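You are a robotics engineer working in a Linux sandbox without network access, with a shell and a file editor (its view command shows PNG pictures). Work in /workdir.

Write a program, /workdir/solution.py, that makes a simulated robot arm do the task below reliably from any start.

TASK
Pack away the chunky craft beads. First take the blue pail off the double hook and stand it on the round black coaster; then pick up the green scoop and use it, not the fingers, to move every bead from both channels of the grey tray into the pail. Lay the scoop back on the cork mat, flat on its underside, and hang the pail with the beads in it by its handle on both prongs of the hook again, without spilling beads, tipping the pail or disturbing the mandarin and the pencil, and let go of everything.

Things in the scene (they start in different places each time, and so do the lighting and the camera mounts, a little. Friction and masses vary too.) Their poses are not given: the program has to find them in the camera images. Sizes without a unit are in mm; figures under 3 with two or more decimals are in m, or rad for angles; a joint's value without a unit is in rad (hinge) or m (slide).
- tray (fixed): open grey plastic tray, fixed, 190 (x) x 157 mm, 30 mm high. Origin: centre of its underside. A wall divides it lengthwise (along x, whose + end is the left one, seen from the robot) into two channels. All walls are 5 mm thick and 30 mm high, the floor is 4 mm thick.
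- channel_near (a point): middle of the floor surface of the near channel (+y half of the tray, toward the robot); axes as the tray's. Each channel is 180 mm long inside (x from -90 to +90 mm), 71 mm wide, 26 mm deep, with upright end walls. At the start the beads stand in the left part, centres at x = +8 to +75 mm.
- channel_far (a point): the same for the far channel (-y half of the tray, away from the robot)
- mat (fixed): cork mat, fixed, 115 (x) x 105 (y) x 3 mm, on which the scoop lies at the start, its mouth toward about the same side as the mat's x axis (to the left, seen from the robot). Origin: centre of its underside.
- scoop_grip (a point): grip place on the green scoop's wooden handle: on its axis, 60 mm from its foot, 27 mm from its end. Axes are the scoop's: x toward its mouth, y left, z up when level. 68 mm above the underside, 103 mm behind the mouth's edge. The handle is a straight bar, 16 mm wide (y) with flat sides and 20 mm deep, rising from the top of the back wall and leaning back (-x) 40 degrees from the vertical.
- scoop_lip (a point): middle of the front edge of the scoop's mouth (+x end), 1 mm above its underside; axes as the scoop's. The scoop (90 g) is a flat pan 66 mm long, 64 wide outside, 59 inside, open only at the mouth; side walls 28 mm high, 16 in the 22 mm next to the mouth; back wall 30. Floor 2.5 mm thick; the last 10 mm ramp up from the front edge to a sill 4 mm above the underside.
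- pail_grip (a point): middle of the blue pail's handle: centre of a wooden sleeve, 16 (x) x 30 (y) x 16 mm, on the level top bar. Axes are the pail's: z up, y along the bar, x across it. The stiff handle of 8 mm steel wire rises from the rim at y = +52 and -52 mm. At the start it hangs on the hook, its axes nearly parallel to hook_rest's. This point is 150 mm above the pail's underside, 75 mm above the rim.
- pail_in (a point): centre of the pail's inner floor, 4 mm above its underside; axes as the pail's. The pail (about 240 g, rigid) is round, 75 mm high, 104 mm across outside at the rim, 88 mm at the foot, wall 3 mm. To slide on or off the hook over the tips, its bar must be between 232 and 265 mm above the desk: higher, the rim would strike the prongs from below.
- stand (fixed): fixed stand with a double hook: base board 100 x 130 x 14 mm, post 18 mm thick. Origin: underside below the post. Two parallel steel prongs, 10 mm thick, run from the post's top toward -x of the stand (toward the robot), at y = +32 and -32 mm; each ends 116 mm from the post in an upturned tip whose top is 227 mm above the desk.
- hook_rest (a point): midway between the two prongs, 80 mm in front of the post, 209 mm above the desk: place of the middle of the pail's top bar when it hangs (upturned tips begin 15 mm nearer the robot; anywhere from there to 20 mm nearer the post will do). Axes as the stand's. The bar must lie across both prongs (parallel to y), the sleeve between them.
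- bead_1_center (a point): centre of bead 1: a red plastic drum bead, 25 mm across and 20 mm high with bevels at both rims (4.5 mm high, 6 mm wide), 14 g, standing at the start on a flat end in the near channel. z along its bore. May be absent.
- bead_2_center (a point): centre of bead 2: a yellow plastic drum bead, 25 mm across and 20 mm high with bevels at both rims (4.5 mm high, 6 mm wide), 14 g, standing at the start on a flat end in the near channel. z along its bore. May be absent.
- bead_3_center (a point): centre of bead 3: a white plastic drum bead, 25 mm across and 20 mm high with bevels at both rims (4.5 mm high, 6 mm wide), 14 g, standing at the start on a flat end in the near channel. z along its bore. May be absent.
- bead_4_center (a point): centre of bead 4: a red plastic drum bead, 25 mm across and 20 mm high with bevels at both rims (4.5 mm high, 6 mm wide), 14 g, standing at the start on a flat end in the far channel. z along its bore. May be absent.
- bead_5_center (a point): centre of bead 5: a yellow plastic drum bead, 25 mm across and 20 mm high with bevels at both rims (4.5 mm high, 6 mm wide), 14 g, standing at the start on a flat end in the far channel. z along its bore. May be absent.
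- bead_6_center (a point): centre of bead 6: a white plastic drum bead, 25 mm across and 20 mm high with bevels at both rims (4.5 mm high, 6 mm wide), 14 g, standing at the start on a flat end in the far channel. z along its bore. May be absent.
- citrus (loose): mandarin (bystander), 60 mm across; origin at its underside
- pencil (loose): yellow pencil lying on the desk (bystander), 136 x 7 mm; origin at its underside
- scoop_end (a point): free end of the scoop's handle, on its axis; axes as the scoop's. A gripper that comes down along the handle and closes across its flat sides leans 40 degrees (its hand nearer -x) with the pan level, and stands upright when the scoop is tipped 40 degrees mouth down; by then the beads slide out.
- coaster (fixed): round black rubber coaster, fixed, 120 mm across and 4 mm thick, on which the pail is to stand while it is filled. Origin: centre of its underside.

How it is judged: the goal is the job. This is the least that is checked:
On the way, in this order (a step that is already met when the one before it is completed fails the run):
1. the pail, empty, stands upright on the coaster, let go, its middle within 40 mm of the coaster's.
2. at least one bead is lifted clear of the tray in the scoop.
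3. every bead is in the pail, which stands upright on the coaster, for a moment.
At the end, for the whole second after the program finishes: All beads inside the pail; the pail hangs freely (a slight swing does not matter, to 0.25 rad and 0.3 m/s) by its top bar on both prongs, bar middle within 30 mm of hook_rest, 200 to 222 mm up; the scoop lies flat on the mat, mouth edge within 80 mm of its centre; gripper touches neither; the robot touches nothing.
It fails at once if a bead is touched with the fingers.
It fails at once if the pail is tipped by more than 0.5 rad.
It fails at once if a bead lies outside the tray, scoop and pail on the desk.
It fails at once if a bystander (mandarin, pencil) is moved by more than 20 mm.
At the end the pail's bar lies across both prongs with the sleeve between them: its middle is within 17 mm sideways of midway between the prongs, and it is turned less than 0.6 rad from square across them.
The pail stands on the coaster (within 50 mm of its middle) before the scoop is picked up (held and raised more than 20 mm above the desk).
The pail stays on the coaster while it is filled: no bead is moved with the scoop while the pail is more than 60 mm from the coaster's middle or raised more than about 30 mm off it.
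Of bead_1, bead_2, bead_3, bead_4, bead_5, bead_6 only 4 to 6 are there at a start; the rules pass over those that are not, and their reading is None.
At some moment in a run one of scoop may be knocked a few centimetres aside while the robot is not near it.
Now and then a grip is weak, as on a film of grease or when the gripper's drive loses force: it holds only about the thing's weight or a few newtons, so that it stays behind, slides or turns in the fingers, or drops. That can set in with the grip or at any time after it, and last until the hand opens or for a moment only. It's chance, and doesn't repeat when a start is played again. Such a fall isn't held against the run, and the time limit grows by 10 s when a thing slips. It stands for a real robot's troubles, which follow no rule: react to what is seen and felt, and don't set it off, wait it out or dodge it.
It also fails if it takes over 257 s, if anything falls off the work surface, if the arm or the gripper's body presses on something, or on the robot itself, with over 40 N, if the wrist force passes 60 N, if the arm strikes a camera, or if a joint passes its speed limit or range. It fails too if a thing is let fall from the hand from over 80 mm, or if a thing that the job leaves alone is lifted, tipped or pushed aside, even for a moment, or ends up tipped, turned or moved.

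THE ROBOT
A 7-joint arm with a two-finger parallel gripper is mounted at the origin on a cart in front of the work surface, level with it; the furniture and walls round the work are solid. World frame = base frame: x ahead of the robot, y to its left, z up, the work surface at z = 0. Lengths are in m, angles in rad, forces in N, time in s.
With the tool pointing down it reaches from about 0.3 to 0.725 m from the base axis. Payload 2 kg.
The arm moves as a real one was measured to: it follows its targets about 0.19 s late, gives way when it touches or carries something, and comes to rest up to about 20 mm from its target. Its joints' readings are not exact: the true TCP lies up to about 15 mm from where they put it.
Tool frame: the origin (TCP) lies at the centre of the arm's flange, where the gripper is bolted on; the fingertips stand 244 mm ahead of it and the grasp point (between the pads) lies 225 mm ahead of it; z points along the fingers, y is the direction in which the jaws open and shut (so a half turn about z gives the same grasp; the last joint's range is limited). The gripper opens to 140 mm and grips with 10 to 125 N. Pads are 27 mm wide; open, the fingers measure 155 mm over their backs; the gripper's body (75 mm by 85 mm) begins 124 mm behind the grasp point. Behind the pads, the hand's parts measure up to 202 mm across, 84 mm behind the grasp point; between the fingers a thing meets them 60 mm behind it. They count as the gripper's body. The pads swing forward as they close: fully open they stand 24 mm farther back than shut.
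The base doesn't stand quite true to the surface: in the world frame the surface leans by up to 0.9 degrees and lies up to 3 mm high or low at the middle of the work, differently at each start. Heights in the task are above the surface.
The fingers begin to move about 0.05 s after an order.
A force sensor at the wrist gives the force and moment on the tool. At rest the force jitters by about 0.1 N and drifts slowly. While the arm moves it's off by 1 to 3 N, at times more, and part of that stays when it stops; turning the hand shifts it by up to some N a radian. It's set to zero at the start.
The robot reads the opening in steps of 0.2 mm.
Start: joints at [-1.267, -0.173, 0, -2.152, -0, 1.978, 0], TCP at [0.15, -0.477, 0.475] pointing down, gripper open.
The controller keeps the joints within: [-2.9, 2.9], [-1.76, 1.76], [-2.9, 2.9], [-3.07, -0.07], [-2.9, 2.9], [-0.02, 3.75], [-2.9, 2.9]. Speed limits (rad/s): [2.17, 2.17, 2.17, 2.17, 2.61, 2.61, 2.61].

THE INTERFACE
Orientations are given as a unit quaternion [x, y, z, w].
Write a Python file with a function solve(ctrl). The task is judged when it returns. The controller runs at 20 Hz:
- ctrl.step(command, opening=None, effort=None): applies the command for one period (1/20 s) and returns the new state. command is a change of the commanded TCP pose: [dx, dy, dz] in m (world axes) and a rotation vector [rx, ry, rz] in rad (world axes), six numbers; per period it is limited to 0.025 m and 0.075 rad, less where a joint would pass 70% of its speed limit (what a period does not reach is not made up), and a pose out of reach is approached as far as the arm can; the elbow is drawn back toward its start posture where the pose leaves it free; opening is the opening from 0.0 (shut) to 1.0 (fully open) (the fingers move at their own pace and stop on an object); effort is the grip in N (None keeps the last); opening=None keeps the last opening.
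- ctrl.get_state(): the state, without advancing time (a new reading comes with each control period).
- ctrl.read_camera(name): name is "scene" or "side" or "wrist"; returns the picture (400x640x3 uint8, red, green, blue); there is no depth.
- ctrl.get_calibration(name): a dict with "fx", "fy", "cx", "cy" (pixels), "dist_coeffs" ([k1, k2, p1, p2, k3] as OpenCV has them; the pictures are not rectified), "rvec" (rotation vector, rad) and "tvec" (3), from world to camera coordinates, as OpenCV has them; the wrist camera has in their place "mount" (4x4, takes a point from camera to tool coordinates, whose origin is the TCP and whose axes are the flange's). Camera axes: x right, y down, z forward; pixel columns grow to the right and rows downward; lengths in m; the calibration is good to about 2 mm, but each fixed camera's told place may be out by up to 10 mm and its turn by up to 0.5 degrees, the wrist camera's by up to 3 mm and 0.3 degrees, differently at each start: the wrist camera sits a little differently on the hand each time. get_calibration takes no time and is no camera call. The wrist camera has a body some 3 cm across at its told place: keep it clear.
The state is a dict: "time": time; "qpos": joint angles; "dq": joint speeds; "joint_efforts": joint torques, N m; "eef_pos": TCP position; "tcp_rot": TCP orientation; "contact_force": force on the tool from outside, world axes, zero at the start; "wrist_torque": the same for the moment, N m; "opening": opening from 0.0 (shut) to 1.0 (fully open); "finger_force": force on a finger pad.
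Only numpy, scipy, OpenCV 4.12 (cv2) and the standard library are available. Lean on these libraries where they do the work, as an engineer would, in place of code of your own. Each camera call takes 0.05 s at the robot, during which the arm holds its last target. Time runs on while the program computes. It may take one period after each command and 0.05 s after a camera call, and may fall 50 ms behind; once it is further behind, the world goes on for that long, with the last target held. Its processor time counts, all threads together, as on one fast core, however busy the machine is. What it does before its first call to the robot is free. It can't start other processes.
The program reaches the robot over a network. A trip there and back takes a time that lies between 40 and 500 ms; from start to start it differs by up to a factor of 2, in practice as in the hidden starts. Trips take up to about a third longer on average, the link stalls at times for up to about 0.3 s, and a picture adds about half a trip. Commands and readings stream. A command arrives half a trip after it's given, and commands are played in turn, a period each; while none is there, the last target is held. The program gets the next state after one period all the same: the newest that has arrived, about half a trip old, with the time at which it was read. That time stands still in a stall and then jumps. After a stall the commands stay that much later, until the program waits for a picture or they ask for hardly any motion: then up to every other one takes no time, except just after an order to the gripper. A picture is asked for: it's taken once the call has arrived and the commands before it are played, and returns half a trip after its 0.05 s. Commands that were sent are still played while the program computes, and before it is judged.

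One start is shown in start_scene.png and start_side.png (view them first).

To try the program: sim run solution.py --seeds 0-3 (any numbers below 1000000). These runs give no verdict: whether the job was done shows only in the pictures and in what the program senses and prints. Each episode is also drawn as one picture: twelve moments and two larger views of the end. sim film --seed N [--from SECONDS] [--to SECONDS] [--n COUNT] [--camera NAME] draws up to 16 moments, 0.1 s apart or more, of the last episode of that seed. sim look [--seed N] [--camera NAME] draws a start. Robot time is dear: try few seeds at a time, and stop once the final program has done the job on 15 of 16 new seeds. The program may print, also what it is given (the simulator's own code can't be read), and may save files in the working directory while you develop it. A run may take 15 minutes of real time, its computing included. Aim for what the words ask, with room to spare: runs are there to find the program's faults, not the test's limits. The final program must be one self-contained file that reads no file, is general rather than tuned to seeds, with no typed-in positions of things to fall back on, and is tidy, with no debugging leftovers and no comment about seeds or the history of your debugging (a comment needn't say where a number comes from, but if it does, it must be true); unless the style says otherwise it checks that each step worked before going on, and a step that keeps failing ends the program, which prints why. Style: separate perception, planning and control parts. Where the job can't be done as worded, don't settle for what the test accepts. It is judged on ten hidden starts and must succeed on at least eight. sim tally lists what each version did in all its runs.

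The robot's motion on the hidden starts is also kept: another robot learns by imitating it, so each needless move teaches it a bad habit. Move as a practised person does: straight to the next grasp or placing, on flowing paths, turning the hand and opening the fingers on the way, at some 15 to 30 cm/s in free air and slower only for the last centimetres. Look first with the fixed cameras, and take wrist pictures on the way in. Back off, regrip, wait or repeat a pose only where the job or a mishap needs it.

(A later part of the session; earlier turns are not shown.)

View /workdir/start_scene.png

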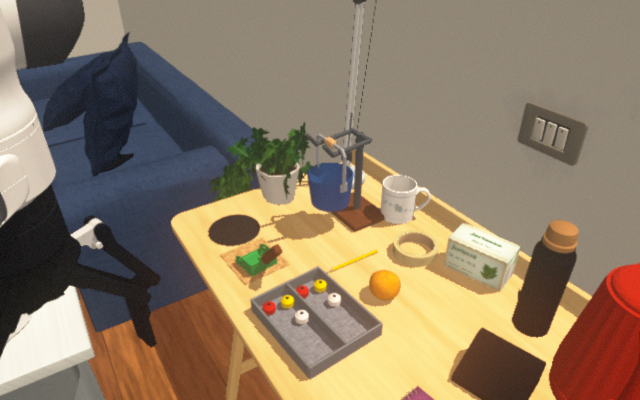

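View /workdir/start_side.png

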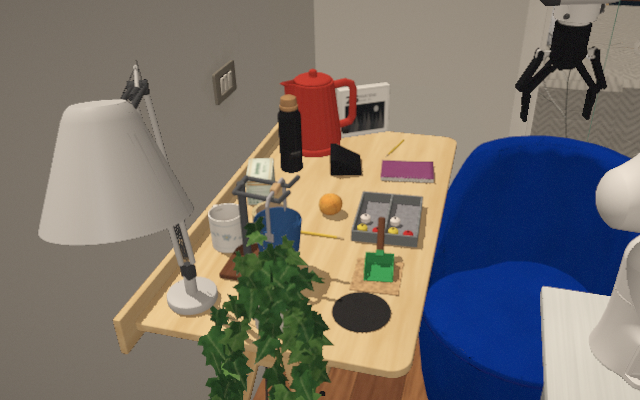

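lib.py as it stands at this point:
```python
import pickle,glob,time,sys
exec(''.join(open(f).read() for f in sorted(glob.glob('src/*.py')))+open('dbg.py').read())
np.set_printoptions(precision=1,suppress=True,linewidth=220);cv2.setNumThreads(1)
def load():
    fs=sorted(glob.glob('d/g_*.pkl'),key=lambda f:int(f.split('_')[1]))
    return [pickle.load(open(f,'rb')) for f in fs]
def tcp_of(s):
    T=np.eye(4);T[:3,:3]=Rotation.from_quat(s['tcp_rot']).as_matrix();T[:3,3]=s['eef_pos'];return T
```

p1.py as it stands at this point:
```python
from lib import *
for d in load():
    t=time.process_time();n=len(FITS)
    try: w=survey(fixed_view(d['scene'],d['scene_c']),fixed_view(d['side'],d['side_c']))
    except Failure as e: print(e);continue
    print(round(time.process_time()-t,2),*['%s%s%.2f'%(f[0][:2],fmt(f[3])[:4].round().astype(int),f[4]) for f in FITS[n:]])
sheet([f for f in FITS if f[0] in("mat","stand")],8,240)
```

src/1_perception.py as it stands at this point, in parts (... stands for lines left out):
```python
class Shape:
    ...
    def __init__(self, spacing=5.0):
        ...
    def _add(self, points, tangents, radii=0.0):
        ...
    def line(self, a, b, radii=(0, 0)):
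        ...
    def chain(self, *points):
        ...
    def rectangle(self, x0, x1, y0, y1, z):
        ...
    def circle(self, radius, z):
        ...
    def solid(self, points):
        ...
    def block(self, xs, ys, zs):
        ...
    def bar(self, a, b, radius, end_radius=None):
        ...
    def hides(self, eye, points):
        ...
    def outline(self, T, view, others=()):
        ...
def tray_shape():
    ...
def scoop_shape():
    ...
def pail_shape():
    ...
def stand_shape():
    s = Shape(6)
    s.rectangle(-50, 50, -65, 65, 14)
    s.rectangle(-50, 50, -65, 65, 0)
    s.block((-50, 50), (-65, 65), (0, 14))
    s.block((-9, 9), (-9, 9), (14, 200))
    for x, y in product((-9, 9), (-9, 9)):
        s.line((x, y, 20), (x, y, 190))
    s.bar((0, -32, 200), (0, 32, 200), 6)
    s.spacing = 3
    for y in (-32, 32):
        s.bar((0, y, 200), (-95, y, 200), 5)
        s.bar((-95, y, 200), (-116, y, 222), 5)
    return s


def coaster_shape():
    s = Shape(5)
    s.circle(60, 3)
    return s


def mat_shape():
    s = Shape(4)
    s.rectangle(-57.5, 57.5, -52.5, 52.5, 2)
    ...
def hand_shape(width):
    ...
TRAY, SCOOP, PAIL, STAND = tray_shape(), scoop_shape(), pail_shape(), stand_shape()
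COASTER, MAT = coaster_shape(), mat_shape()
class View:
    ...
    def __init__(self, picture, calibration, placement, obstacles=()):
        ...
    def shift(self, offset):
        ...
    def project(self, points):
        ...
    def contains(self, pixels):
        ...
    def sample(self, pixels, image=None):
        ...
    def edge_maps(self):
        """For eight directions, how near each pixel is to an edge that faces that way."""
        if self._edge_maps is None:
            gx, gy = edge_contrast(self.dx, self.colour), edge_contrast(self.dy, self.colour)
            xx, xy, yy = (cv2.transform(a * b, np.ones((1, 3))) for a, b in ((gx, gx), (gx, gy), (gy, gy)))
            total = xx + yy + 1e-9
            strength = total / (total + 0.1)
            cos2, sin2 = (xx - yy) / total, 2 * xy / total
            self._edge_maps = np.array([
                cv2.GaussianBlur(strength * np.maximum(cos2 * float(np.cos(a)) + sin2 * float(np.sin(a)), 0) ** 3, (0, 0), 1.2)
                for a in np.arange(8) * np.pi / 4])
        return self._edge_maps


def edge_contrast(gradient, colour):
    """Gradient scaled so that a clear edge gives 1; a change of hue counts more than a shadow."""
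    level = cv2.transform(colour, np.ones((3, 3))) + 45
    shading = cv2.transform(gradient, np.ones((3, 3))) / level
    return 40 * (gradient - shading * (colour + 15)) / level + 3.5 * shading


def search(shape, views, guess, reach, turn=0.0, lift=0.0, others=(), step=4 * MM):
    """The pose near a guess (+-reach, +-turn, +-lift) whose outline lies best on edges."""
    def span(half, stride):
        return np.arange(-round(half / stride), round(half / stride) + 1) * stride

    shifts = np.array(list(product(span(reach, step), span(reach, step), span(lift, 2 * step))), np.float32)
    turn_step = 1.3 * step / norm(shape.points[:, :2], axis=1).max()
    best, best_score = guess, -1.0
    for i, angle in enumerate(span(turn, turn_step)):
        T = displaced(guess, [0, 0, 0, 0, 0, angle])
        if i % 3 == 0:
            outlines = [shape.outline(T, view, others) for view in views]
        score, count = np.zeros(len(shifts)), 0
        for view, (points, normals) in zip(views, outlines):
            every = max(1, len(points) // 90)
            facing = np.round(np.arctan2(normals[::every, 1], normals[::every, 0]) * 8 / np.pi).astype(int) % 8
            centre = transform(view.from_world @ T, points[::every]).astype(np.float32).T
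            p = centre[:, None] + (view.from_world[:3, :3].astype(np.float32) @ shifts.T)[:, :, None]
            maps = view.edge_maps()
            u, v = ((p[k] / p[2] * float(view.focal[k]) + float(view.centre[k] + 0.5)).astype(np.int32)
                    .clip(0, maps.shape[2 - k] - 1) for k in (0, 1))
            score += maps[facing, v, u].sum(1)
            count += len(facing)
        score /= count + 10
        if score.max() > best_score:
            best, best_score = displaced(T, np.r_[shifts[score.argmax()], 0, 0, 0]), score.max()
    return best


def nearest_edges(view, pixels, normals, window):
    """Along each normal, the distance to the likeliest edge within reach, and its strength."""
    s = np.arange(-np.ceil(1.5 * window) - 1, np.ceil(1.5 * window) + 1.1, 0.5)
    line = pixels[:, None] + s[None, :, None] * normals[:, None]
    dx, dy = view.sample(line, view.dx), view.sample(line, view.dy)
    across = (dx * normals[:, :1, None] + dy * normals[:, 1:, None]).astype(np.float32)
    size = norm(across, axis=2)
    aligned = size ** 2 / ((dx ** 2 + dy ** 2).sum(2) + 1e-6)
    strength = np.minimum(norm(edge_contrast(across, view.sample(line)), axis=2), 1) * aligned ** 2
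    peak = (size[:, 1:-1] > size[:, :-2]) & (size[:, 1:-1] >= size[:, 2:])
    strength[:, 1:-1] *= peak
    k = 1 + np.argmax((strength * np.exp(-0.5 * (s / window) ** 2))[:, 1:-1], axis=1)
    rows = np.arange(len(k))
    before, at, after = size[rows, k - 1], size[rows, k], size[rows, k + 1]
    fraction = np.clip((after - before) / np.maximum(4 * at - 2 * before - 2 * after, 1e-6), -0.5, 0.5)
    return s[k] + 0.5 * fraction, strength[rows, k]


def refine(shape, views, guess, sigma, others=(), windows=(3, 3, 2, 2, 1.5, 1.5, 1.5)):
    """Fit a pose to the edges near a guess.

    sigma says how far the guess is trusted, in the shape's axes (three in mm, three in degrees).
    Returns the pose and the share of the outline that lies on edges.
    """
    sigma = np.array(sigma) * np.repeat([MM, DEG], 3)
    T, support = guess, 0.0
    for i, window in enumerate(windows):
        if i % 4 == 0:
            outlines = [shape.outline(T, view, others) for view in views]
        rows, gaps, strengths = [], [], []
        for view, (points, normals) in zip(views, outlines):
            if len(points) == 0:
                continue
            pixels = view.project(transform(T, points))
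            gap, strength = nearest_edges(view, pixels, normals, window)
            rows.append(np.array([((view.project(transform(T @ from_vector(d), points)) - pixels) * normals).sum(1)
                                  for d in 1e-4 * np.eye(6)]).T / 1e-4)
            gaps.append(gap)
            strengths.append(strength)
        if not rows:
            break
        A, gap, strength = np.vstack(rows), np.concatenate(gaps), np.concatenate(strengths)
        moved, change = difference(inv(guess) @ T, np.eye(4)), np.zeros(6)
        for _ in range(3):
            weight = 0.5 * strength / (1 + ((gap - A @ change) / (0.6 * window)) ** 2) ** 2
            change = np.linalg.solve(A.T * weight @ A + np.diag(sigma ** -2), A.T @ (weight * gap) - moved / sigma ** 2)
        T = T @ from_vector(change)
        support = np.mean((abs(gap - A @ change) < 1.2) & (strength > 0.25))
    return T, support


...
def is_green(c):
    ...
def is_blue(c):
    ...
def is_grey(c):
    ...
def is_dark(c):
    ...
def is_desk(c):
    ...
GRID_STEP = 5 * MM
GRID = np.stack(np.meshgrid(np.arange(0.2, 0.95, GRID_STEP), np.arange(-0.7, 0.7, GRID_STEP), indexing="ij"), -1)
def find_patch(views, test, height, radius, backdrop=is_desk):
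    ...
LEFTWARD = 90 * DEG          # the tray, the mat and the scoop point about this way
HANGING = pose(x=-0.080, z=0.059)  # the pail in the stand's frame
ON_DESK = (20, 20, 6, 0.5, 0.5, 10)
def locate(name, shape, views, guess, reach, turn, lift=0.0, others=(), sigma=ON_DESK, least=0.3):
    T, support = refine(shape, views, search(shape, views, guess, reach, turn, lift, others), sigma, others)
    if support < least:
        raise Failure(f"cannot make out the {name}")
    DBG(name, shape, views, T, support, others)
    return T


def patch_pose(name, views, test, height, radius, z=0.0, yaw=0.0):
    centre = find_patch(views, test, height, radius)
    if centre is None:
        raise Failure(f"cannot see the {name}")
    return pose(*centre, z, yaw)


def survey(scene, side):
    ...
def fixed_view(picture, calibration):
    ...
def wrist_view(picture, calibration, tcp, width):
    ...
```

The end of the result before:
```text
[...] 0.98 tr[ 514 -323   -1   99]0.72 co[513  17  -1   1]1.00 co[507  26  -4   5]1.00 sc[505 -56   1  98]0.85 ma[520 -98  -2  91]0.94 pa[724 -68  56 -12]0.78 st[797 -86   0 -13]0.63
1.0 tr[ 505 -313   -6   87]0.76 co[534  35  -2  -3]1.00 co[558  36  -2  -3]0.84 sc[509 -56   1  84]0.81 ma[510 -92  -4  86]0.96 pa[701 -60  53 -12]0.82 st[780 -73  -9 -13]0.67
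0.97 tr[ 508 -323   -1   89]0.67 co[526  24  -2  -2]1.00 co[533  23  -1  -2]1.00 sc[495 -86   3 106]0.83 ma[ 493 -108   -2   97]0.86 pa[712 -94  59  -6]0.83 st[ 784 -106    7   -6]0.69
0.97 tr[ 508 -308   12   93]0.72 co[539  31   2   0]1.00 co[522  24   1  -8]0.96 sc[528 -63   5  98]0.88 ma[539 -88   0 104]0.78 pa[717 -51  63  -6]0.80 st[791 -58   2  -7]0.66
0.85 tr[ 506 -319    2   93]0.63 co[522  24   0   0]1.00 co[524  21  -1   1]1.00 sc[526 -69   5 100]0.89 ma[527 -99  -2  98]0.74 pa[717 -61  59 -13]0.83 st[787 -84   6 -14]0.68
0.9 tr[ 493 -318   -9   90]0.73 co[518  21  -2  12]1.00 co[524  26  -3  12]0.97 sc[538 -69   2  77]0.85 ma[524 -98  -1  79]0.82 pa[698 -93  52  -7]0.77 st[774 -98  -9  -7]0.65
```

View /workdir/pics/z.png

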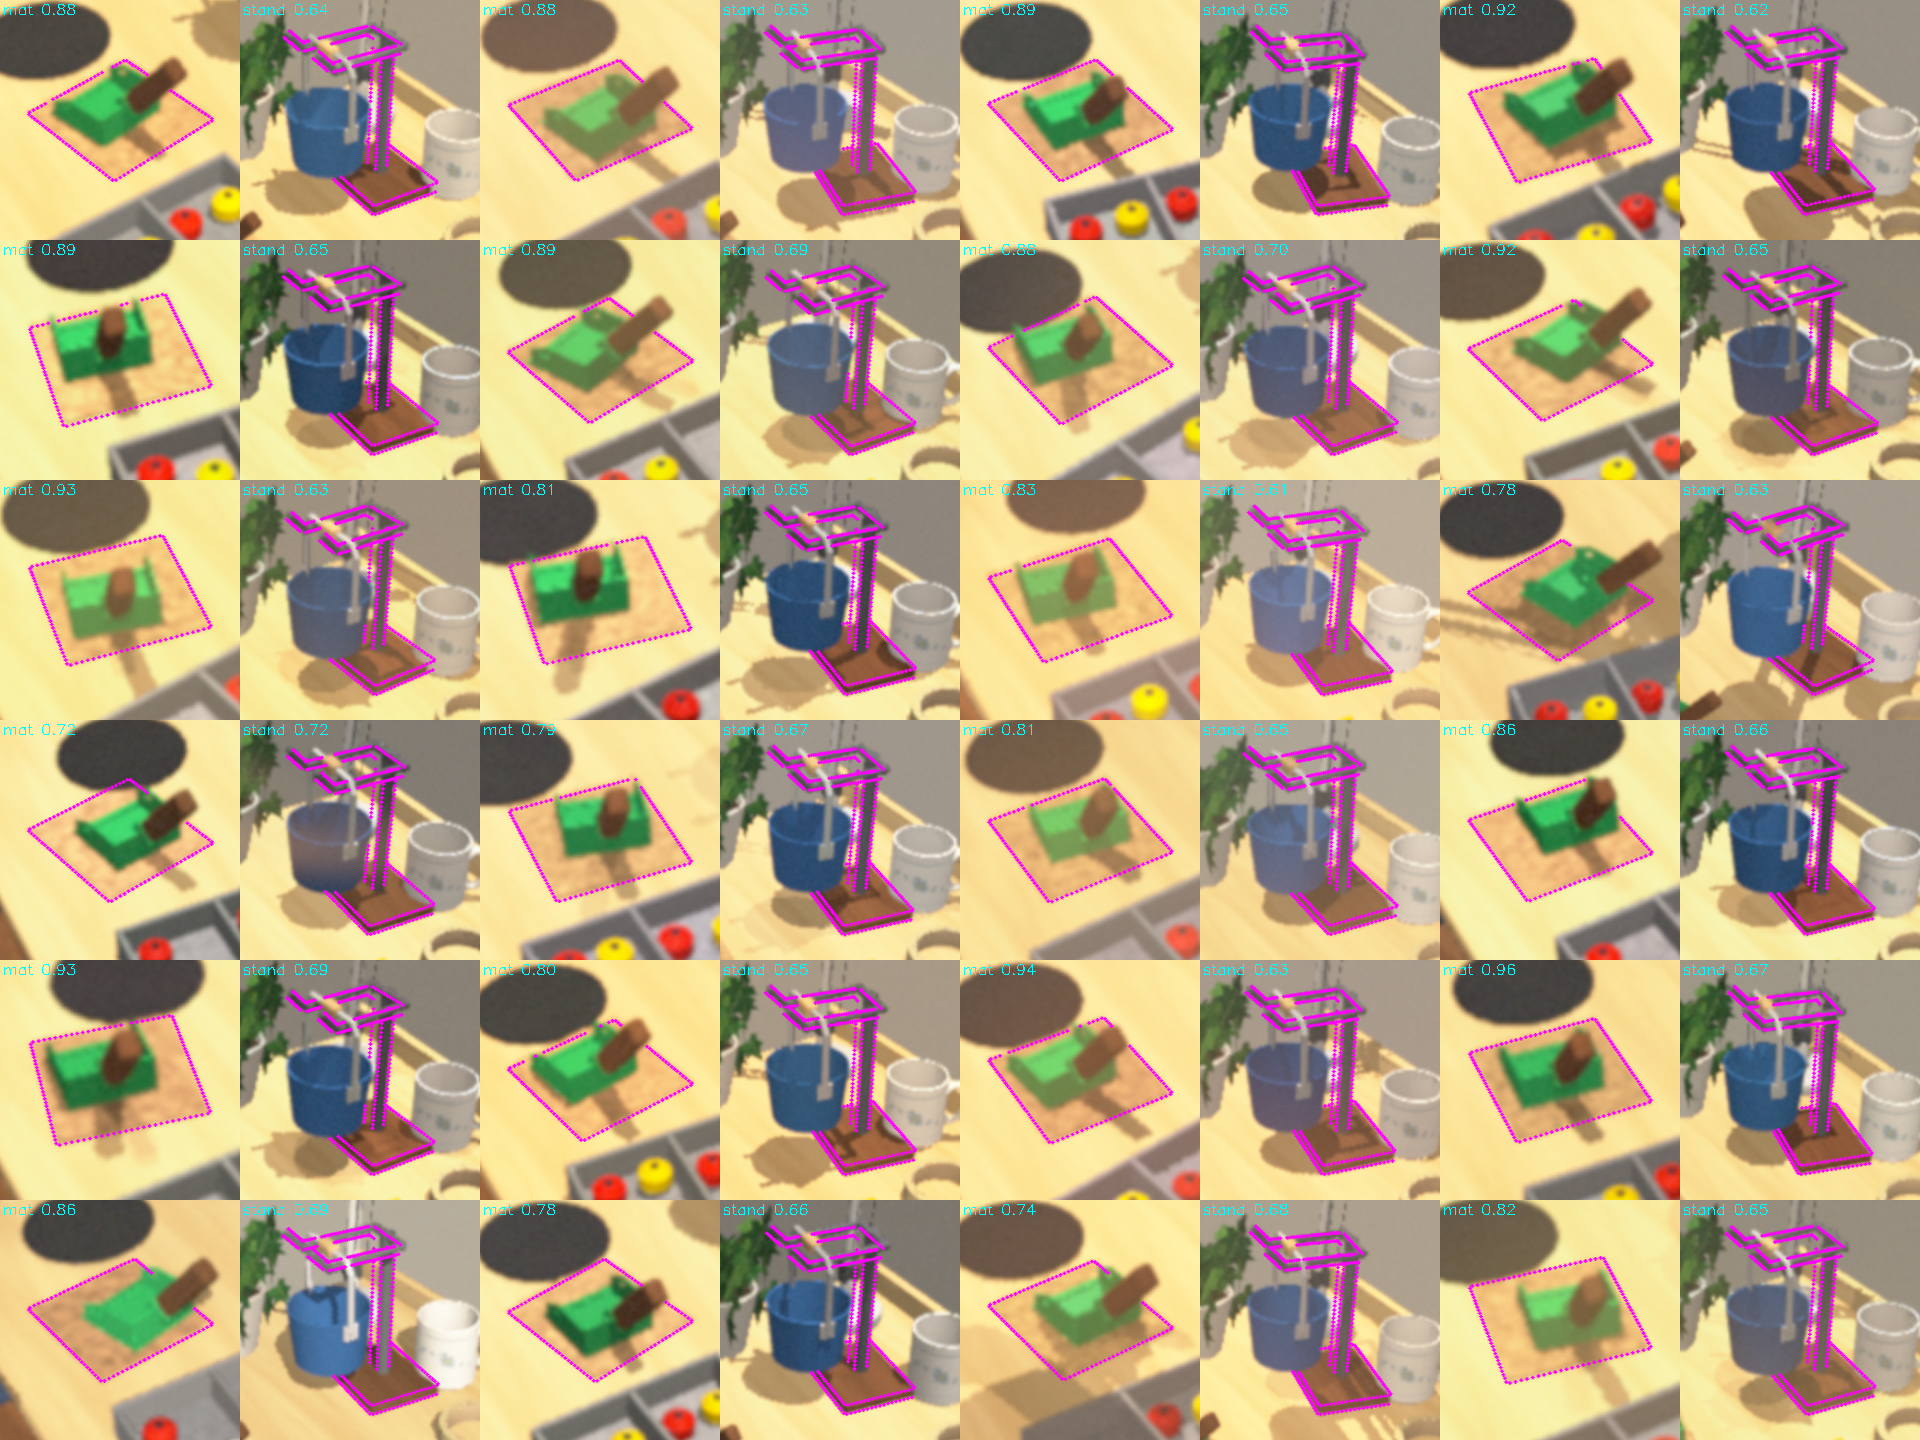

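```bash
cd /workdir; cat > p2.py <<'E'
from lib import *
out=[]
def part(f):
    s=Shape(3);f(s);return s
base=part(lambda s:(s.rectangle(-50,50,-65,65,14),s.block((-50,50),(-65,65),(0,14))))
cross=part(lambda s:s.bar((0,-25,200),(0,25,200),6))
prong=part(lambda s:[(s.bar((-10,y,200),(-95,y,200),5),s.bar((-95,y,200),(-116,y,222),5)) for y in(-32,32)])
for f in sorted(glob.glob('d/t3*')+glob.glob('d/t1*')):
    d=pickle.load(open(f,'rb'));w=survey(fixed_view(d['scene'],d['scene_c']),fixed_view(d['side'],d['side_c']))
    for k in ((0,1) if 't3' in f else (1,2)):
        im,s=d['pics'][k];v=wrist_view(im,d['wrist_c'],tcp_of(s),s['opening']*.14);t=time.process_time()
        p=locate('pail',PAIL,[v],w['pail'],.028,8*DEG,.016,[(STAND,w['stand'])],sigma=(20,20,20,1,1,10));out.append(FITS[-1])
        st=locate('stand',STAND,[v],p@inv(HANGING),.016,6*DEG,0,[(PAIL,p)],sigma=(20,20,3,1,1,10));out.append(FITS[-1]);t=time.process_time()-t
        print(f,round(t,2),fmt(p),(p-w['pail'])[:3,3]*1e3,fmt(inv(p)@st),*[fmt(inv(p)@refine(x,[v],st,(10,10,.5,.1,.1,.1),[(PAIL,p)],(6,6,4,3,2,2))[0])[:2] for x in(base,cross,prong)])
sheet(out[:12],4,480)
E
OMP_NUM_THREADS=1 python3 p2.py
```

View /workdir/pics/z.png

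```text
d/t1_14021.pkl 0.18 [722.3 -82.9  65.  -14.5  -1.7  -0.2] [  7.1 -20.2  13.5] [ 70.2  -2.1 -55.8  -1.7   1.   -0.5] [70.2 -1.7] [76.1 -2.3] [71.2 -2. ]
d/t1_14021.pkl 0.14 [722.2 -82.6  65.8 -14.4  -1.8  -0.4] [  7.  -19.9  14.2] [ 87.6  -1.5 -61.2  -1.7  -1.   -0.2] [87.7 -1.6] [85.8 -1.5] [85.  -1.6]
d/t1_18773.pkl 0.15 [ 720.9 -105.2   64.9  -10.9   -1.2   -0.5] [  8.5 -30.3   9.1] [ 72.4  -1.2 -55.4   0.1   1.2   0.2] [72.3 -0.8] [78.2 -1.2] [72.9 -1.1]
d/t1_18773.pkl 0.15 [ 720.5 -104.9   64.2  -10.4   -1.1   -0.9] [  8.1 -30.1   8.4] [ 73.8  -1.  -57.3   0.1   0.7   0.6] [73.6 -0.7] [67.5 -1. ] [74.6 -0.9]
d/t3_2854.pkl 0.15 [ 715.9 -124.9   65.4   -5.2   -1.    -0.6] [  3.7 -24.   10.8] [ 75.4   2.3 -59.4  -0.    0.4   0.6] [75.2  3.1] [75.4  2.3] [76.   2.4]
d/t3_2854.pkl 0.15 [ 715.6 -124.5   66.2   -5.3   -0.9   -0.7] [  3.4 -23.6  11.5] [ 76.4   2.9 -59.6   1.    0.5   0.3] [76.3  3.7] [76.4  2.9] [76.6  2.9]
d/t3_37781.pkl 0.13 [ 723.6 -102.6   63.6   -9.6   -0.4   -0.8] [  6.5 -26.5   7.3] [ 77.8  -6.  -55.9  -1.8  -0.   -0.4] [71.  -5.7] [80.3 -6.1] [77.4 -6. ]
d/t3_37781.pkl 0.14 [ 723.8 -102.4   64.8  -10.1   -0.6   -0.9] [  6.8 -26.3   8.5] [ 71.5  -4.8 -58.   -1.    1.1  -0.3] [71.4 -4.7] [71.5 -4.8] [72.3 -4.8]
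d/t3_38191.pkl 0.15 [ 714.9 -108.5   63.    -1.9   -0.6   -0.9] [ -3.9 -16.    7.8] [ 75.7   2.7 -56.8   1.4   0.5  -0.1] [75.7  3. ] [70.1  2.5] [76.9  2.9]
d/t3_38191.pkl 0.15 [ 715.1 -108.1   63.8   -2.1   -0.7   -1. ] [ -3.8 -15.6   8.6] [ 75.8   3.  -57.    1.9   0.3  -0. ] [75.8  3.5] [71.3  2.9] [77.3  3.3]
d/t3_4436.pkl 0.16 [712.9 -88.1  67.6  -4.   -0.    0.3] [  2.2 -24.5   6.2] [ 91.1  -2.8 -60.1  -1.7  -0.3  -1.1] [94.5 -3. ] [87.8 -2.7] [87.9 -2.8]
d/t3_4436.pkl 0.15 [712.8 -88.2  67.6  -4.4  -0.1  -0. ] [  2.1 -24.6   6.1] [ 92.   -1.2 -60.3  -1.2  -1.3  -0.7] [92.4 -1.2] [92.  -1.2] [91.2 -1.2]
```

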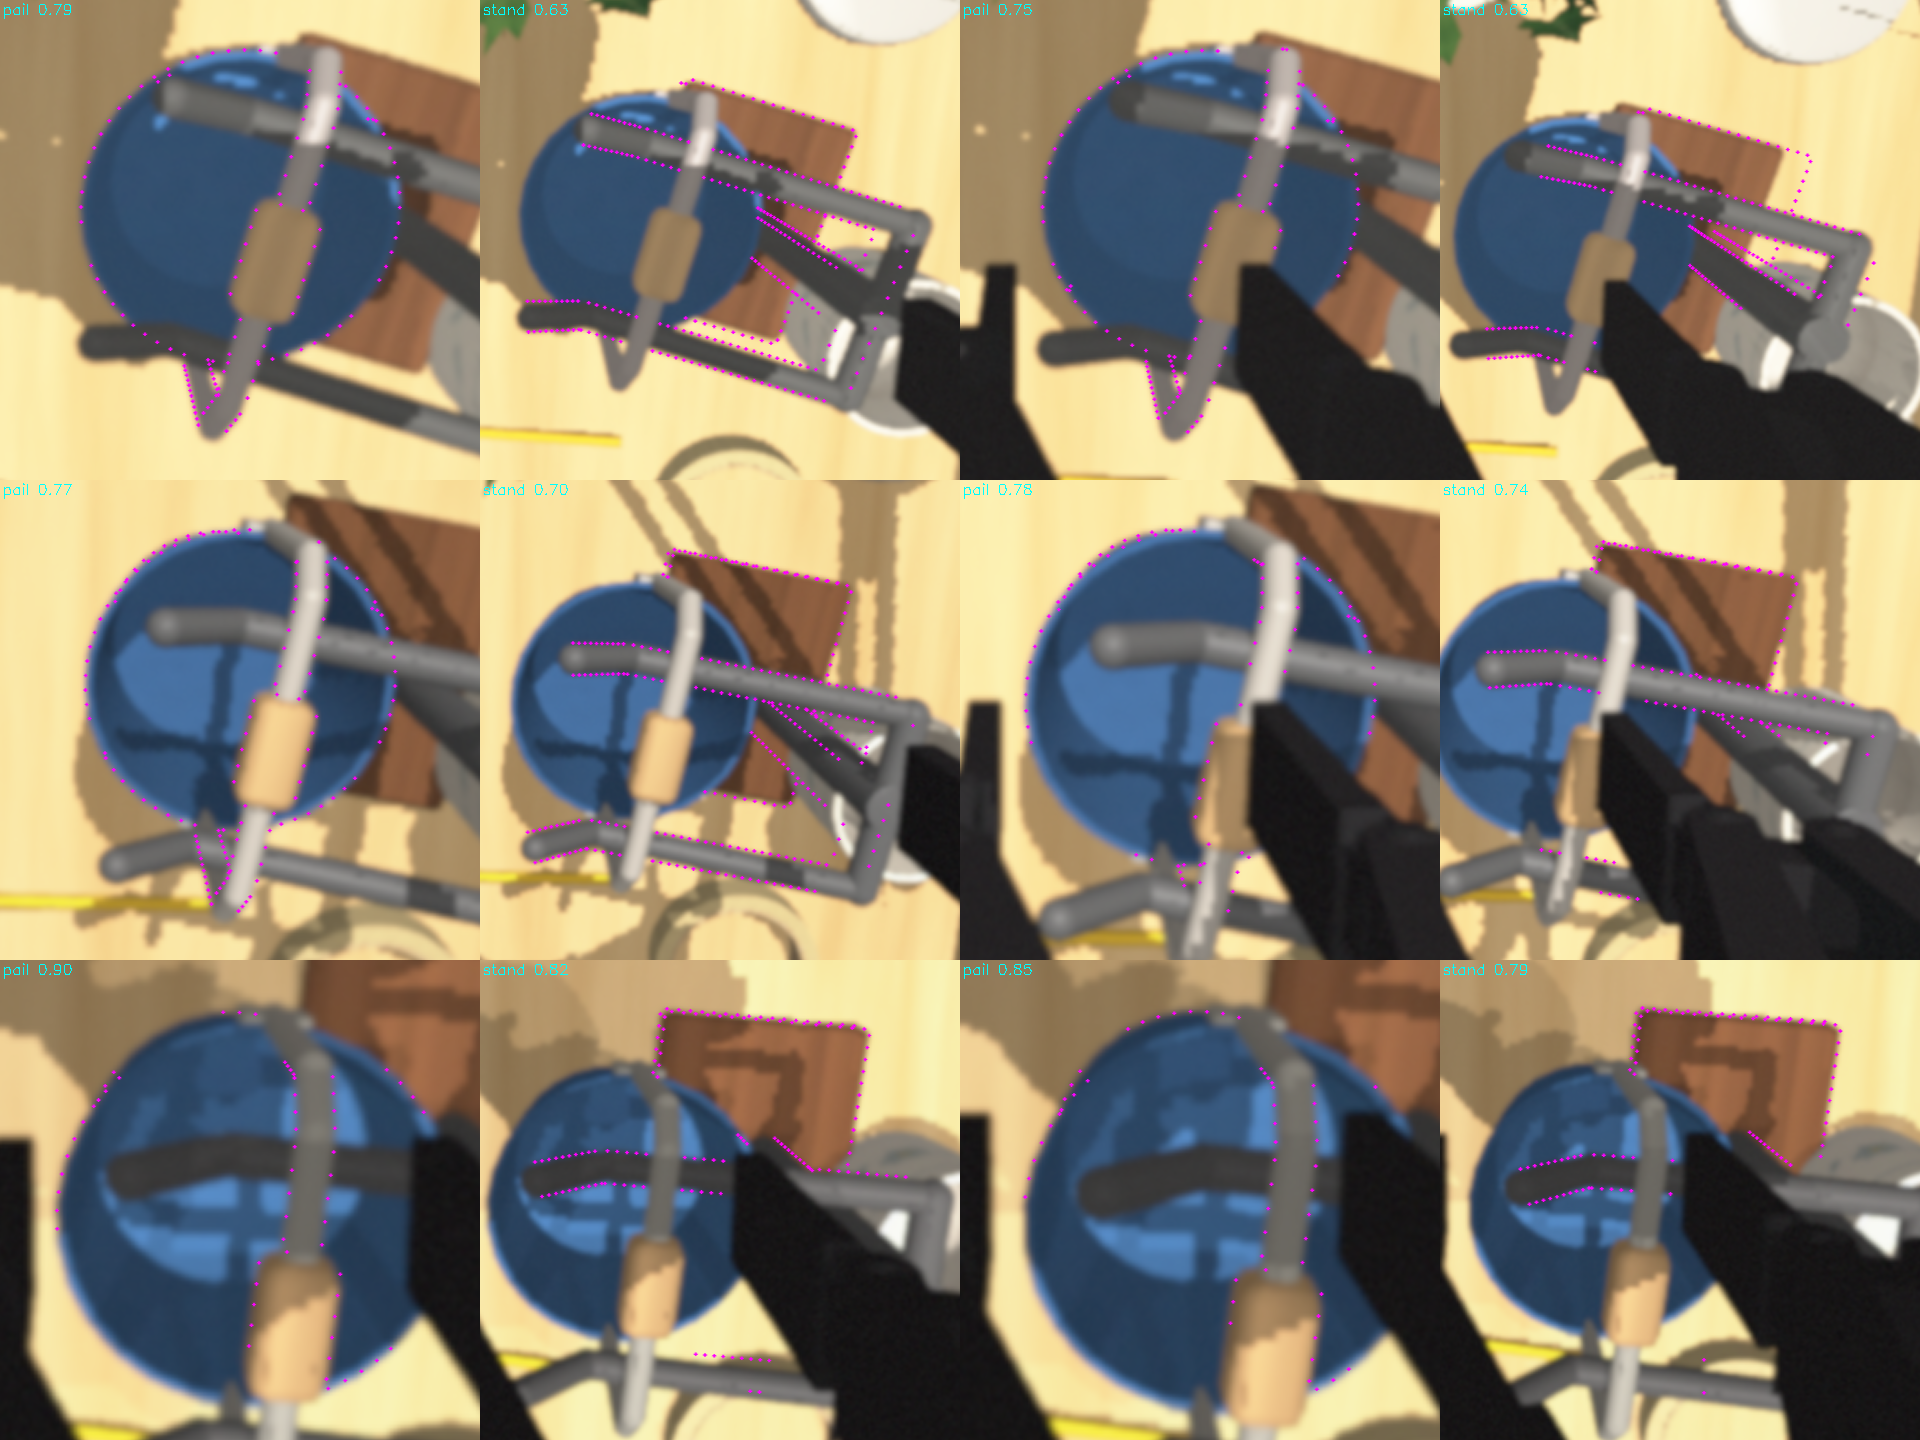

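```bash
cd /workdir; python3 - <<'E'
s=open('src/1_perception.py').read()
a=s.index("    s.rectangle(-50, 50, -65, 65, 14)");b=s.index("    return s\n\n\ndef coaster")
s=s[:a]+'''    s.rectangle(-55, 45, -65, 65, 14)
    s.rectangle(-55, 45, -65, 65, 0)
    s.block((-55, 45), (-65, 65), (0, 14))
    s.bar((0, 0, 14), (0, 0, 195), 9)
    s.spacing = 3
    s.bar((0, -32, 200), (0, 32, 200), 6)
    for y in (-32, 32):
        s.bar((0, y, 200), (-100, y, 200), 5)
        s.bar((-100, y, 200), (-120, y, 222), 5)
'''+s[b:]
open('src/1_perception.py','w').write(s)
E
cat > p3.py <<'E'
from lib import *
from scipy.optimize import least_squares
out=[];S=dict(tray=TRAY,coaster=COASTER,mat=MAT,stand=STAND)
for f in sorted(glob.glob('d/t3*')):
    d=pickle.load(open(f,'rb'));w=survey(fixed_view(d['scene'],d['scene_c']),fixed_view(d['side'],d['side_c']));print(f,fmt(inv(w['pail'])@w['stand']));obs=[]
    for k,n in ((0,'stand'),(0,'coaster'),(2,'coaster'),(3,'coaster'),(8,'coaster'),(5,'tray'),(6,'tray'),(7,'tray'),(9,'tray'),(10,'tray')):
        im,s=d['pics'][k];v=wrist_view(im,d['wrist_c'],tcp_of(s),s['opening']*.14)
        try: T=locate(n,S[n],[v],w[n],.04,4*DEG*(n!='coaster'),.016,[(PAIL,w['pail'])]*(n=='stand'),sigma=(20,20,20,2,2,10 if n!='coaster' else .1))
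        except Failure: continue
        if n=='tray':out.append(FITS[-1])
        print(' ',k,n,fmt(T)-fmt(w[n]),round(FITS[-1][4],2))
sheet(out[:12],4,480)
E
OMP_NUM_THREADS=1 python3 p3.py
```

View /workdir/pics/z.png

```text
d/t3_2854.pkl [ 82.9   7.2 -61.7   0.4   0.4   0. ]
  0 stand [ -1.3 -29.4  23.7  -1.6  -0.8  -0.4] 0.87
  0 coaster [  9.  -15.1  -2.2   0.   -0.3  -0.6] 1.0
  2 coaster [ 13.6 -13.    5.7   0.   -0.9  -0.2] 1.0
  3 coaster [  8.2 -14.7  -0.8   0.   -0.1  -0.1] 1.0
  8 coaster [ 16.5 -11.5   9.3   0.   -0.3  -0.1] 1.0
  5 tray [ -0.8 -16.3  -2.3  -0.8   0.8  -0.7] 0.61
  6 tray [  3.6 -16.1   7.   -0.8   1.4  -1. ] 0.92
  7 tray [  3.5 -15.3   8.5  -0.7   1.2  -1. ] 0.95
  9 tray [  1.6 -16.2   6.   -0.7   1.2  -0.3] 0.87
  10 tray [  2.6 -16.6   6.4  -0.6   1.3  -0.3] 0.85
d/t3_37781.pkl [ 78.3  -4.6 -59.3  -1.3   0.6  -0.2]
  0 stand [  4.1 -30.9  11.5  -2.5   0.   -0.9] 0.72
  0 coaster [ 12.2 -23.5  -1.1   0.    0.1  -0.7] 1.0
  2 coaster [ 12.5 -21.9   3.4   0.   -0.8  -0.3] 1.0
  3 coaster [ 10.7 -24.7   3.6   0.    0.3  -0.5] 1.0
  8 coaster [ 19.4 -21.    7.6   0.   -0.4  -0.2] 1.0
  5 tray [ -0.5 -21.1 -18.6  -1.2   1.7  -0.1] 0.58
  6 tray [ -0.3 -20.2 -16.1  -1.3   1.3  -0.2] 0.63
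  7 tray [  4.2 -17.4   0.6  -2.2  -1.3   0.2] 0.59
  9 tray [  0.3 -19.4  11.2  -1.1   1.4  -2.8] 0.61
  10 tray [  1.4 -20.    1.6  -1.1   1.5   0.3] 0.53
d/t3_38191.pkl [ 84.1   7.4 -60.4   3.6   0.3  -0.2]
  0 stand [ -6.9 -22.5  13.3  -3.5   0.1  -0.7] 0.86
  0 coaster [-1.  -8.5 -1.2  0.   0.1 -0.4] 1.0
  2 coaster [ 3.7 -7.1  5.   0.  -0.6 -0. ] 1.0
  3 coaster [-1.  -8.7  0.8  0.  -0.  -0.1] 1.0
  8 coaster [ 6.9 -6.1  9.9  0.1 -0.8 -0.3] 0.92
  5 tray [-10.  -13.1   8.4  -1.6   1.6  -0.1] 0.85
  6 tray [-12.3  14.4   7.8  -1.4   1.7  -0.5] 0.65
  7 tray [ -9.7 -12.2  10.1  -1.3   1.3   0.2] 0.79
  9 tray [-10.9 -14.4   8.   -1.5   1.4   0.2] 0.86
  10 tray [-11.3  -1.6   7.3  -1.1   0.7   0.8] 0.67
d/t3_4436.pkl [ 84.    4.9 -61.5   0.3   0.7  -0. ]
  0 stand [ -1.2 -33.8  13.5  -3.3  -0.1  -1.1] 0.83
  0 coaster [  4.  -26.1   2.5   0.    0.4  -0.7] 1.0
  2 coaster [  7.3 -23.8   7.4   0.   -0.3  -0.3] 1.0
  3 coaster [  3.7 -26.8   4.    0.    0.   -0.5] 1.0
  8 coaster [ 11.7 -23.6   9.3   0.   -0.6  -0.4] 1.0
  5 tray [ -7.7 -29.2   8.7  -2.5  -2.7   0.3] 0.52
  6 tray [ -4.2 -26.1  14.9  -1.4   1.1   1.6] 0.94
  7 tray [ -4.9 -24.6  16.5  -1.1   0.8   0.8] 0.91
  9 tray [ -7.2 -26.3  13.1  -1.1   0.4   0.7] 0.84
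  10 tray [ -6.3 -26.7  15.   -1.1   1.2   0.7] 0.82
```

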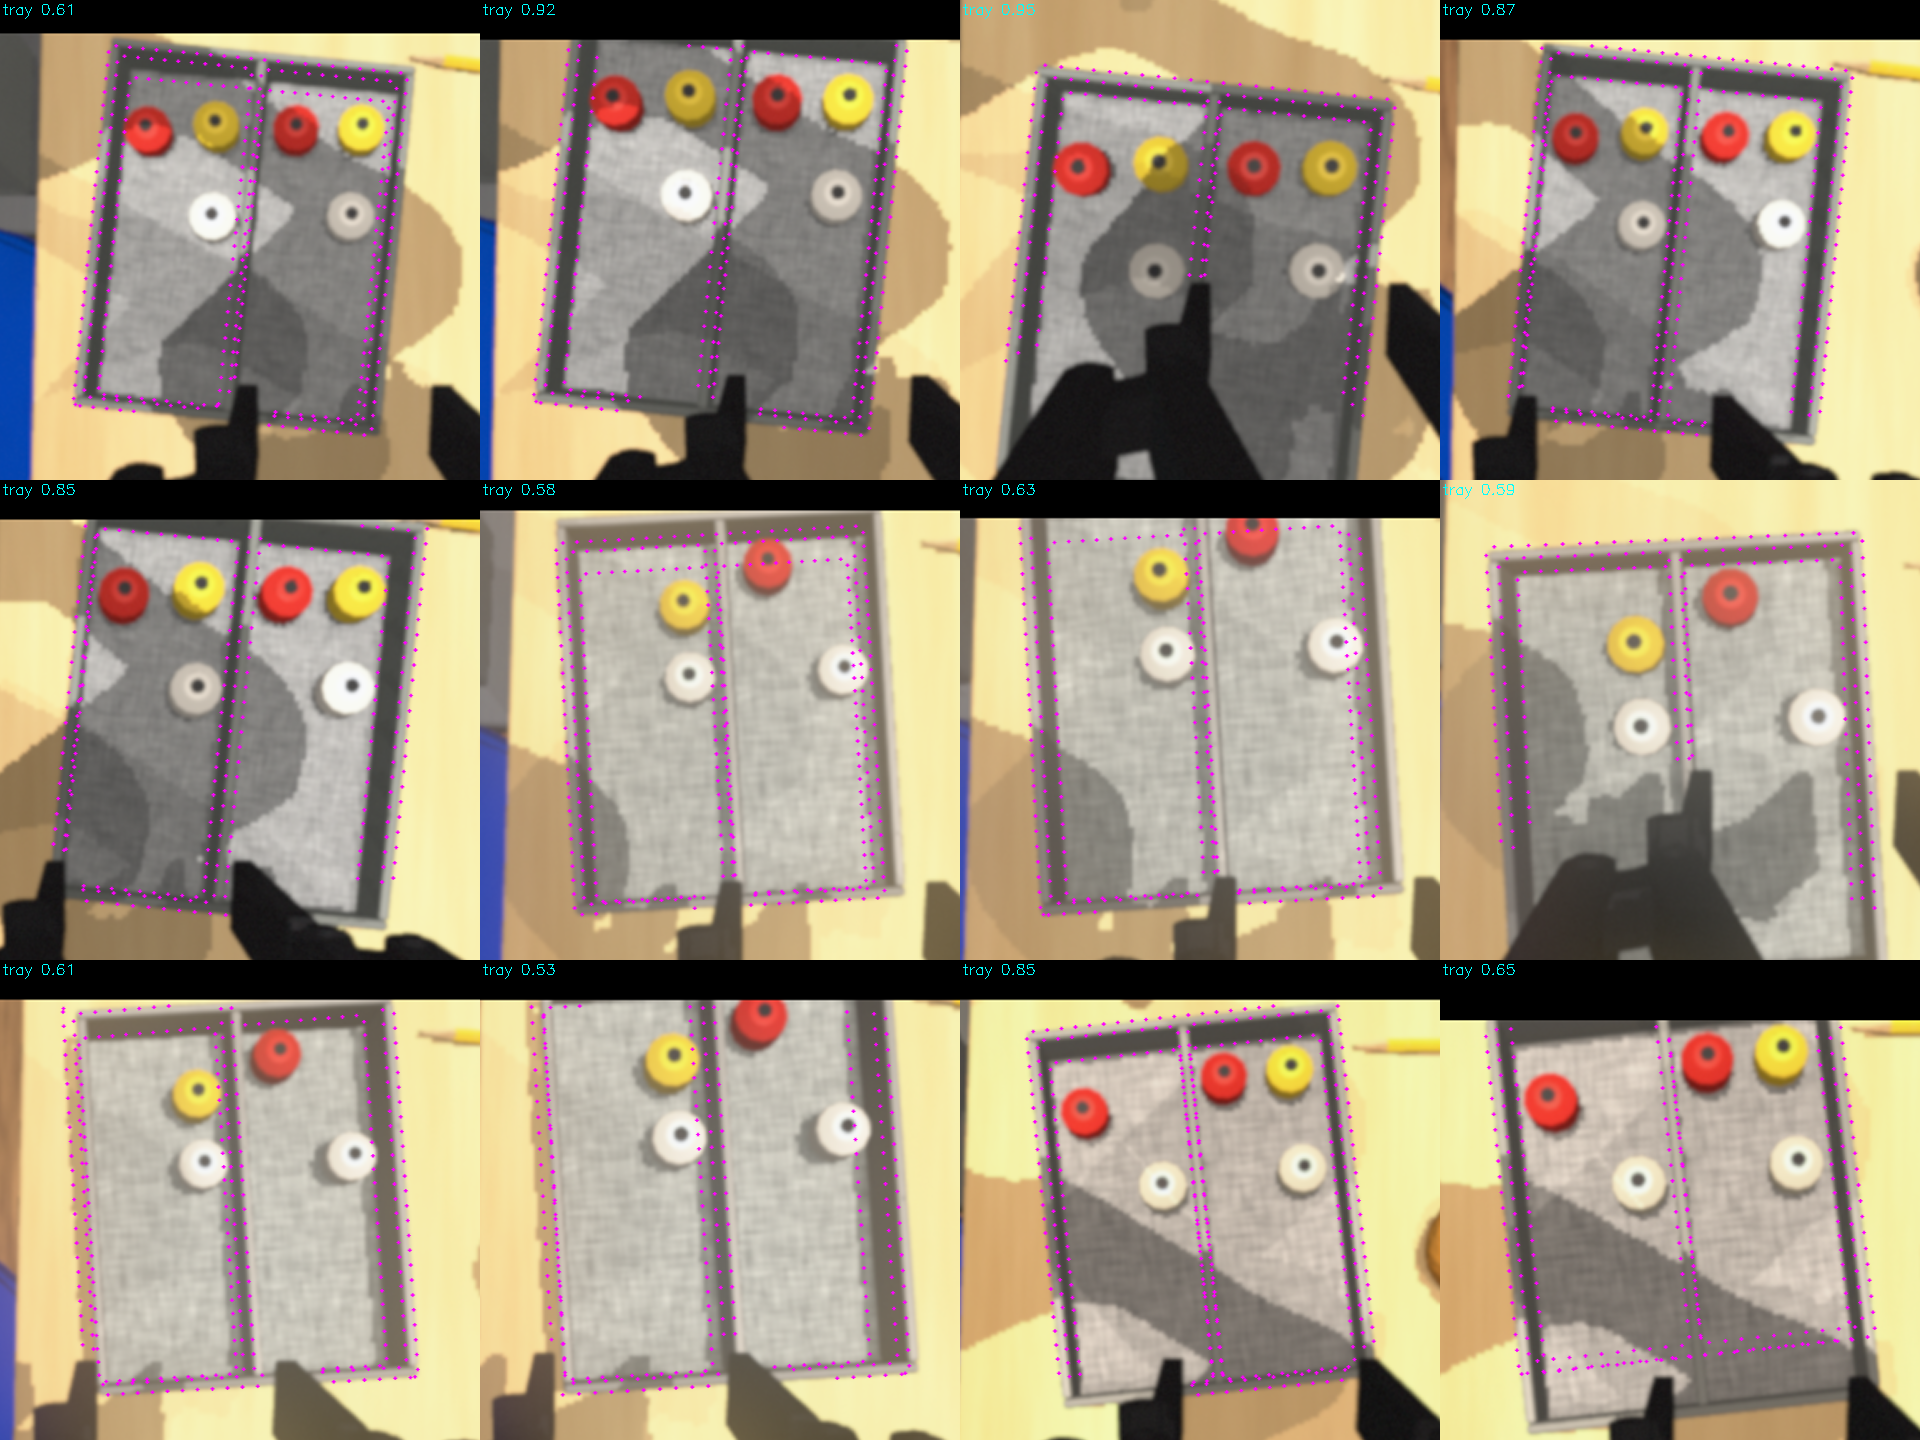

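```bash
cd /workdir; python3 - <<'E'
s=open('src/1_perception.py').read()
def rep(a,b):
    global s
    assert a in s,a
    s=s.replace(a,b)
a=s.index("def search(");b=s.index("def nearest_edges")
s=s[:a]+'''def search(shape, views, guesses, reach, turn, lift, others, count=5):
    """Distinct poses near the guesses (+-reach, +-turn, +-lift) whose outlines lie best on edges."""
    def span(half, stride):
        return np.arange(-round(half / stride), round(half / stride) + 1) * stride

    pixel = min(norm(view.eye - guesses[0][:3, 3]) / view.focal[0] for view in views)
    step = min(3.2 * pixel, 5 * MM)
    shifts = np.array(list(product(span(reach, step), span(reach, step), span(lift, 2.5 * step))), np.float32)
    angles = span(turn, 1.3 * step / norm(shape.points[:, :2], axis=1).max())
    found = []
    for guess, (i, angle) in product(guesses, enumerate(angles)):
        T = displaced(guess, [0, 0, 0, 0, 0, angle])
        if i % 4 == 0:
            outlines = [shape.outline(T, view, others) for view in views]
        score, total = np.zeros(len(shifts)), 10
        for view, (points, normals) in zip(views, outlines):
            every = max(1, len(points) // 70)
            facing = np.round(np.arctan2(normals[::every, 1], normals[::every, 0]) * 8 / np.pi).astype(int) % 8
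            centre = transform(view.from_world @ T, points[::every]).astype(np.float32).T
            p = centre[:, None] + (view.from_world[:3, :3].astype(np.float32) @ shifts.T)[:, :, None]
            maps = view.edge_maps()
            u, v = ((p[k] / p[2] * float(view.focal[k]) + float(view.centre[k] + 0.5)).astype(np.int32)
                    .clip(0, maps.shape[2 - k] - 1) for k in (0, 1))
            score += maps[facing, v, u].sum(1)
            total += len(facing)
        found += [(score[k] / total, T, shifts[k]) for k in np.argsort(-score)[:2 * count]]
    chosen, marks = [], []
    for _, T, shift in sorted(found, key=lambda f: -f[0]):
        T = displaced(T, np.r_[shift, 0, 0, 0])
        mark = transform(T, shape.points[::20])
        if all(norm(mark - other, axis=1).max() > 1.8 * step for other in marks):
            chosen.append(T)
            marks.append(mark)
            if len(chosen) == count:
                break
    return chosen


'''+s[b:]
rep("(0, 0), 1.2)","(0, 0), 1.4)")
a=s.index("ON_DESK =");b=s.index("def patch_pose")
s=s[:a]+'''FROM_AFAR = (20, 20, 6, 0.5, 0.5, 10)
FROM_CLOSE = (20, 20, 20, 1, 1, 10)


def locate(name, shape, views, guess, reach, turn, lift=0.0, others=(), sigma=FROM_AFAR, least=0.45, count=3):
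    """The best fit among the likeliest poses near a guess (or a list of guesses)."""
    starts = search(shape, views, guess if isinstance(guess, list) else [guess], reach, turn, lift, others, count)
    T, support = max((refine(shape, views, start, sigma, others) for start in starts), key=lambda fit: fit[1])
    DBG(name, shape, views, T, support, others)
    if support < least:
        raise Failure(f"cannot make out the {name}")
    return T


'''+s[b:]
rep("support = np.mean((abs(gap - A @ change) < 1.2) & (strength > 0.25))","support = np.sum((abs(gap - A @ change) < 1.2) & (strength > 0.25)) / (len(gap) + 3)")
open('src/1_perception.py','w').write(s)
E
sed -i "s/sigma=(20,20,20,2,2,10 if n!='coaster' else .1))/sigma=FROM_CLOSE,count=5)/;s/for k,n in ((0.*(5,'tray')/for k,n in ((5,'tray')/" p3.py; OMP_NUM_THREADS=1 python3 p3.py;  OMP_NUM_THREADS=1 python3 p1.py | cut -c1-220 | head -8
```

```text
d/t3_2854.pkl [ 82.9   7.  -61.8   0.5   0.4   0. ]
  5 tray [  2.1 -16.    7.1  -0.8   1.1  -0.6] 0.9
  6 tray [  3.6 -16.3   6.8  -0.7   1.   -0.7] 0.92
  7 tray [  3.5 -15.4   8.3  -0.7   0.8  -0.6] 0.91
  9 tray [  1.6 -16.3   5.8  -0.6   1.   -0.3] 0.86
  10 tray [  2.7 -16.7   6.2  -0.6   1.1  -0.3] 0.85
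d/t3_37781.pkl [ 74.5 -21.2 -57.8 -12.5   0.8  -0.2]
  5 tray [  5.4 -19.2   4.4  -1.2   1.6   1.1] 0.87
  6 tray [  6.  -18.3   4.5  -1.2   1.3   1.8] 0.88
  7 tray [  6.1 -18.6   5.   -1.1   0.9   1. ] 0.92
  9 tray [  5.3 -19.8   2.3  -1.    0.9   0.9] 0.77
  10 tray [  6.4 -19.8   1.   -1.    1.3   0.5] 0.76
d/t3_38191.pkl [ 84.2   7.4 -60.5   3.4   0.3  -0.2]
  5 tray [-10.  -13.1   8.3  -1.6   1.4  -0.1] 0.87
  6 tray [ -9.5 -12.1   8.5  -1.4   1.3  -0.5] 0.84
  7 tray [ -9.6 -12.2   9.9  -1.3   0.9   0.2] 0.78
  9 tray [-10.8 -14.4   8.   -1.4   1.2   0.2] 0.85
  10 tray [-10.1 -13.8   7.7  -1.3   1.    0.6] 0.75
d/t3_4436.pkl [ 84.1   4.1 -61.7  -0.3   0.7   0. ]
  5 tray [ -3.  -22.1   9.1   0.3   1.1   1.2] 0.86
  6 tray [ -1.  -22.1   8.8   0.2   0.9   1.7] 0.93
  7 tray [ -1.6 -20.8  10.4   0.5   0.6   0.9] 0.9
  9 tray [ -3.8 -22.4   6.8   0.6   0.3   1.1] 0.83
  10 tray [ -3.  -22.8   8.8   0.5   1.    1. ] 0.81
0.97 tr[ 505 -318   -3   96]0.68 co[525  27  -2  -5]0.96 co[519  19  -3  -7]0.96 sc[518 -66   2 108]0.86 ma[ 537 -105   -3  103]0.87 pa[711 -78  56   1]0.81 st[790 -82   0   0]0.62
1.02 tr[ 500 -324    4   96]0.66 co[550  39   5   3]0.96 co[541  47   2  -7]0.85 sc[521 -69   5 104]0.82 ma[534 -90   1  93]0.87 pa[717 -80  63 -13]0.77 st[ 794 -103    7  -15]0.66
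0.95 tr[ 499 -307   -8   83]0.69 co[500  10  -1 -11]0.96 co[507  17  -1 -11]0.96 sc[493 -75   3  92]0.80 ma[ 501 -110    0   99]0.89 pa[715 -62  52 -14]0.80 st[794 -76  -8 -14]0.67
0.98 tr[ 496 -302   -3   92]0.75 co[529  32   1   0]0.96 co[543  41  -1 -11]0.90 sc[514 -62   2  99]0.84 ma[517 -98  -2  85]0.91 pa[712 -75  56  -9]0.80 st[793 -86  -4  -9]0.64
1.17 tr[ 513 -314   -5   82]0.71 co[550  26  -2  -2]0.96 co[552  25  -3  -1]0.78 sc[505 -56   1  76]0.84 ma[ 504 -102   -5   79]0.88 pa[710 -76  56  -3]0.76 st[797 -75 -10  -3]0.68
1.2 tr[ 500 -301    3   93]0.74 co[521  41   0   0]0.96 co[528  34  -3   3]0.83 sc[471 -52   3 116]0.87 ma[498 -86  -1 102]0.88 pa[715 -98  56  -1]0.78 st[ 791 -102   -2   -1]0.71
1.02 tr[ 505 -309    2   98]0.62 co[510  26   1   0]0.95 co[508  13   1   0]0.96 sc[514 -40   4  85]0.81 ma[521 -86   0  97]0.87 pa[710 -64  62  -2]0.77 st[794 -62   0  -2]0.68
1.14 tr[ 499 -321   -3   85]0.75 co[504  34   0   0]0.96 co[510  34  -1   0]0.96 sc[515 -67   2 108]0.85 ma[ 516 -101   -2   96]0.91 pa[ 712 -101   55   -4]0.85 st[ 795 -100   -8   -4]0.72
```

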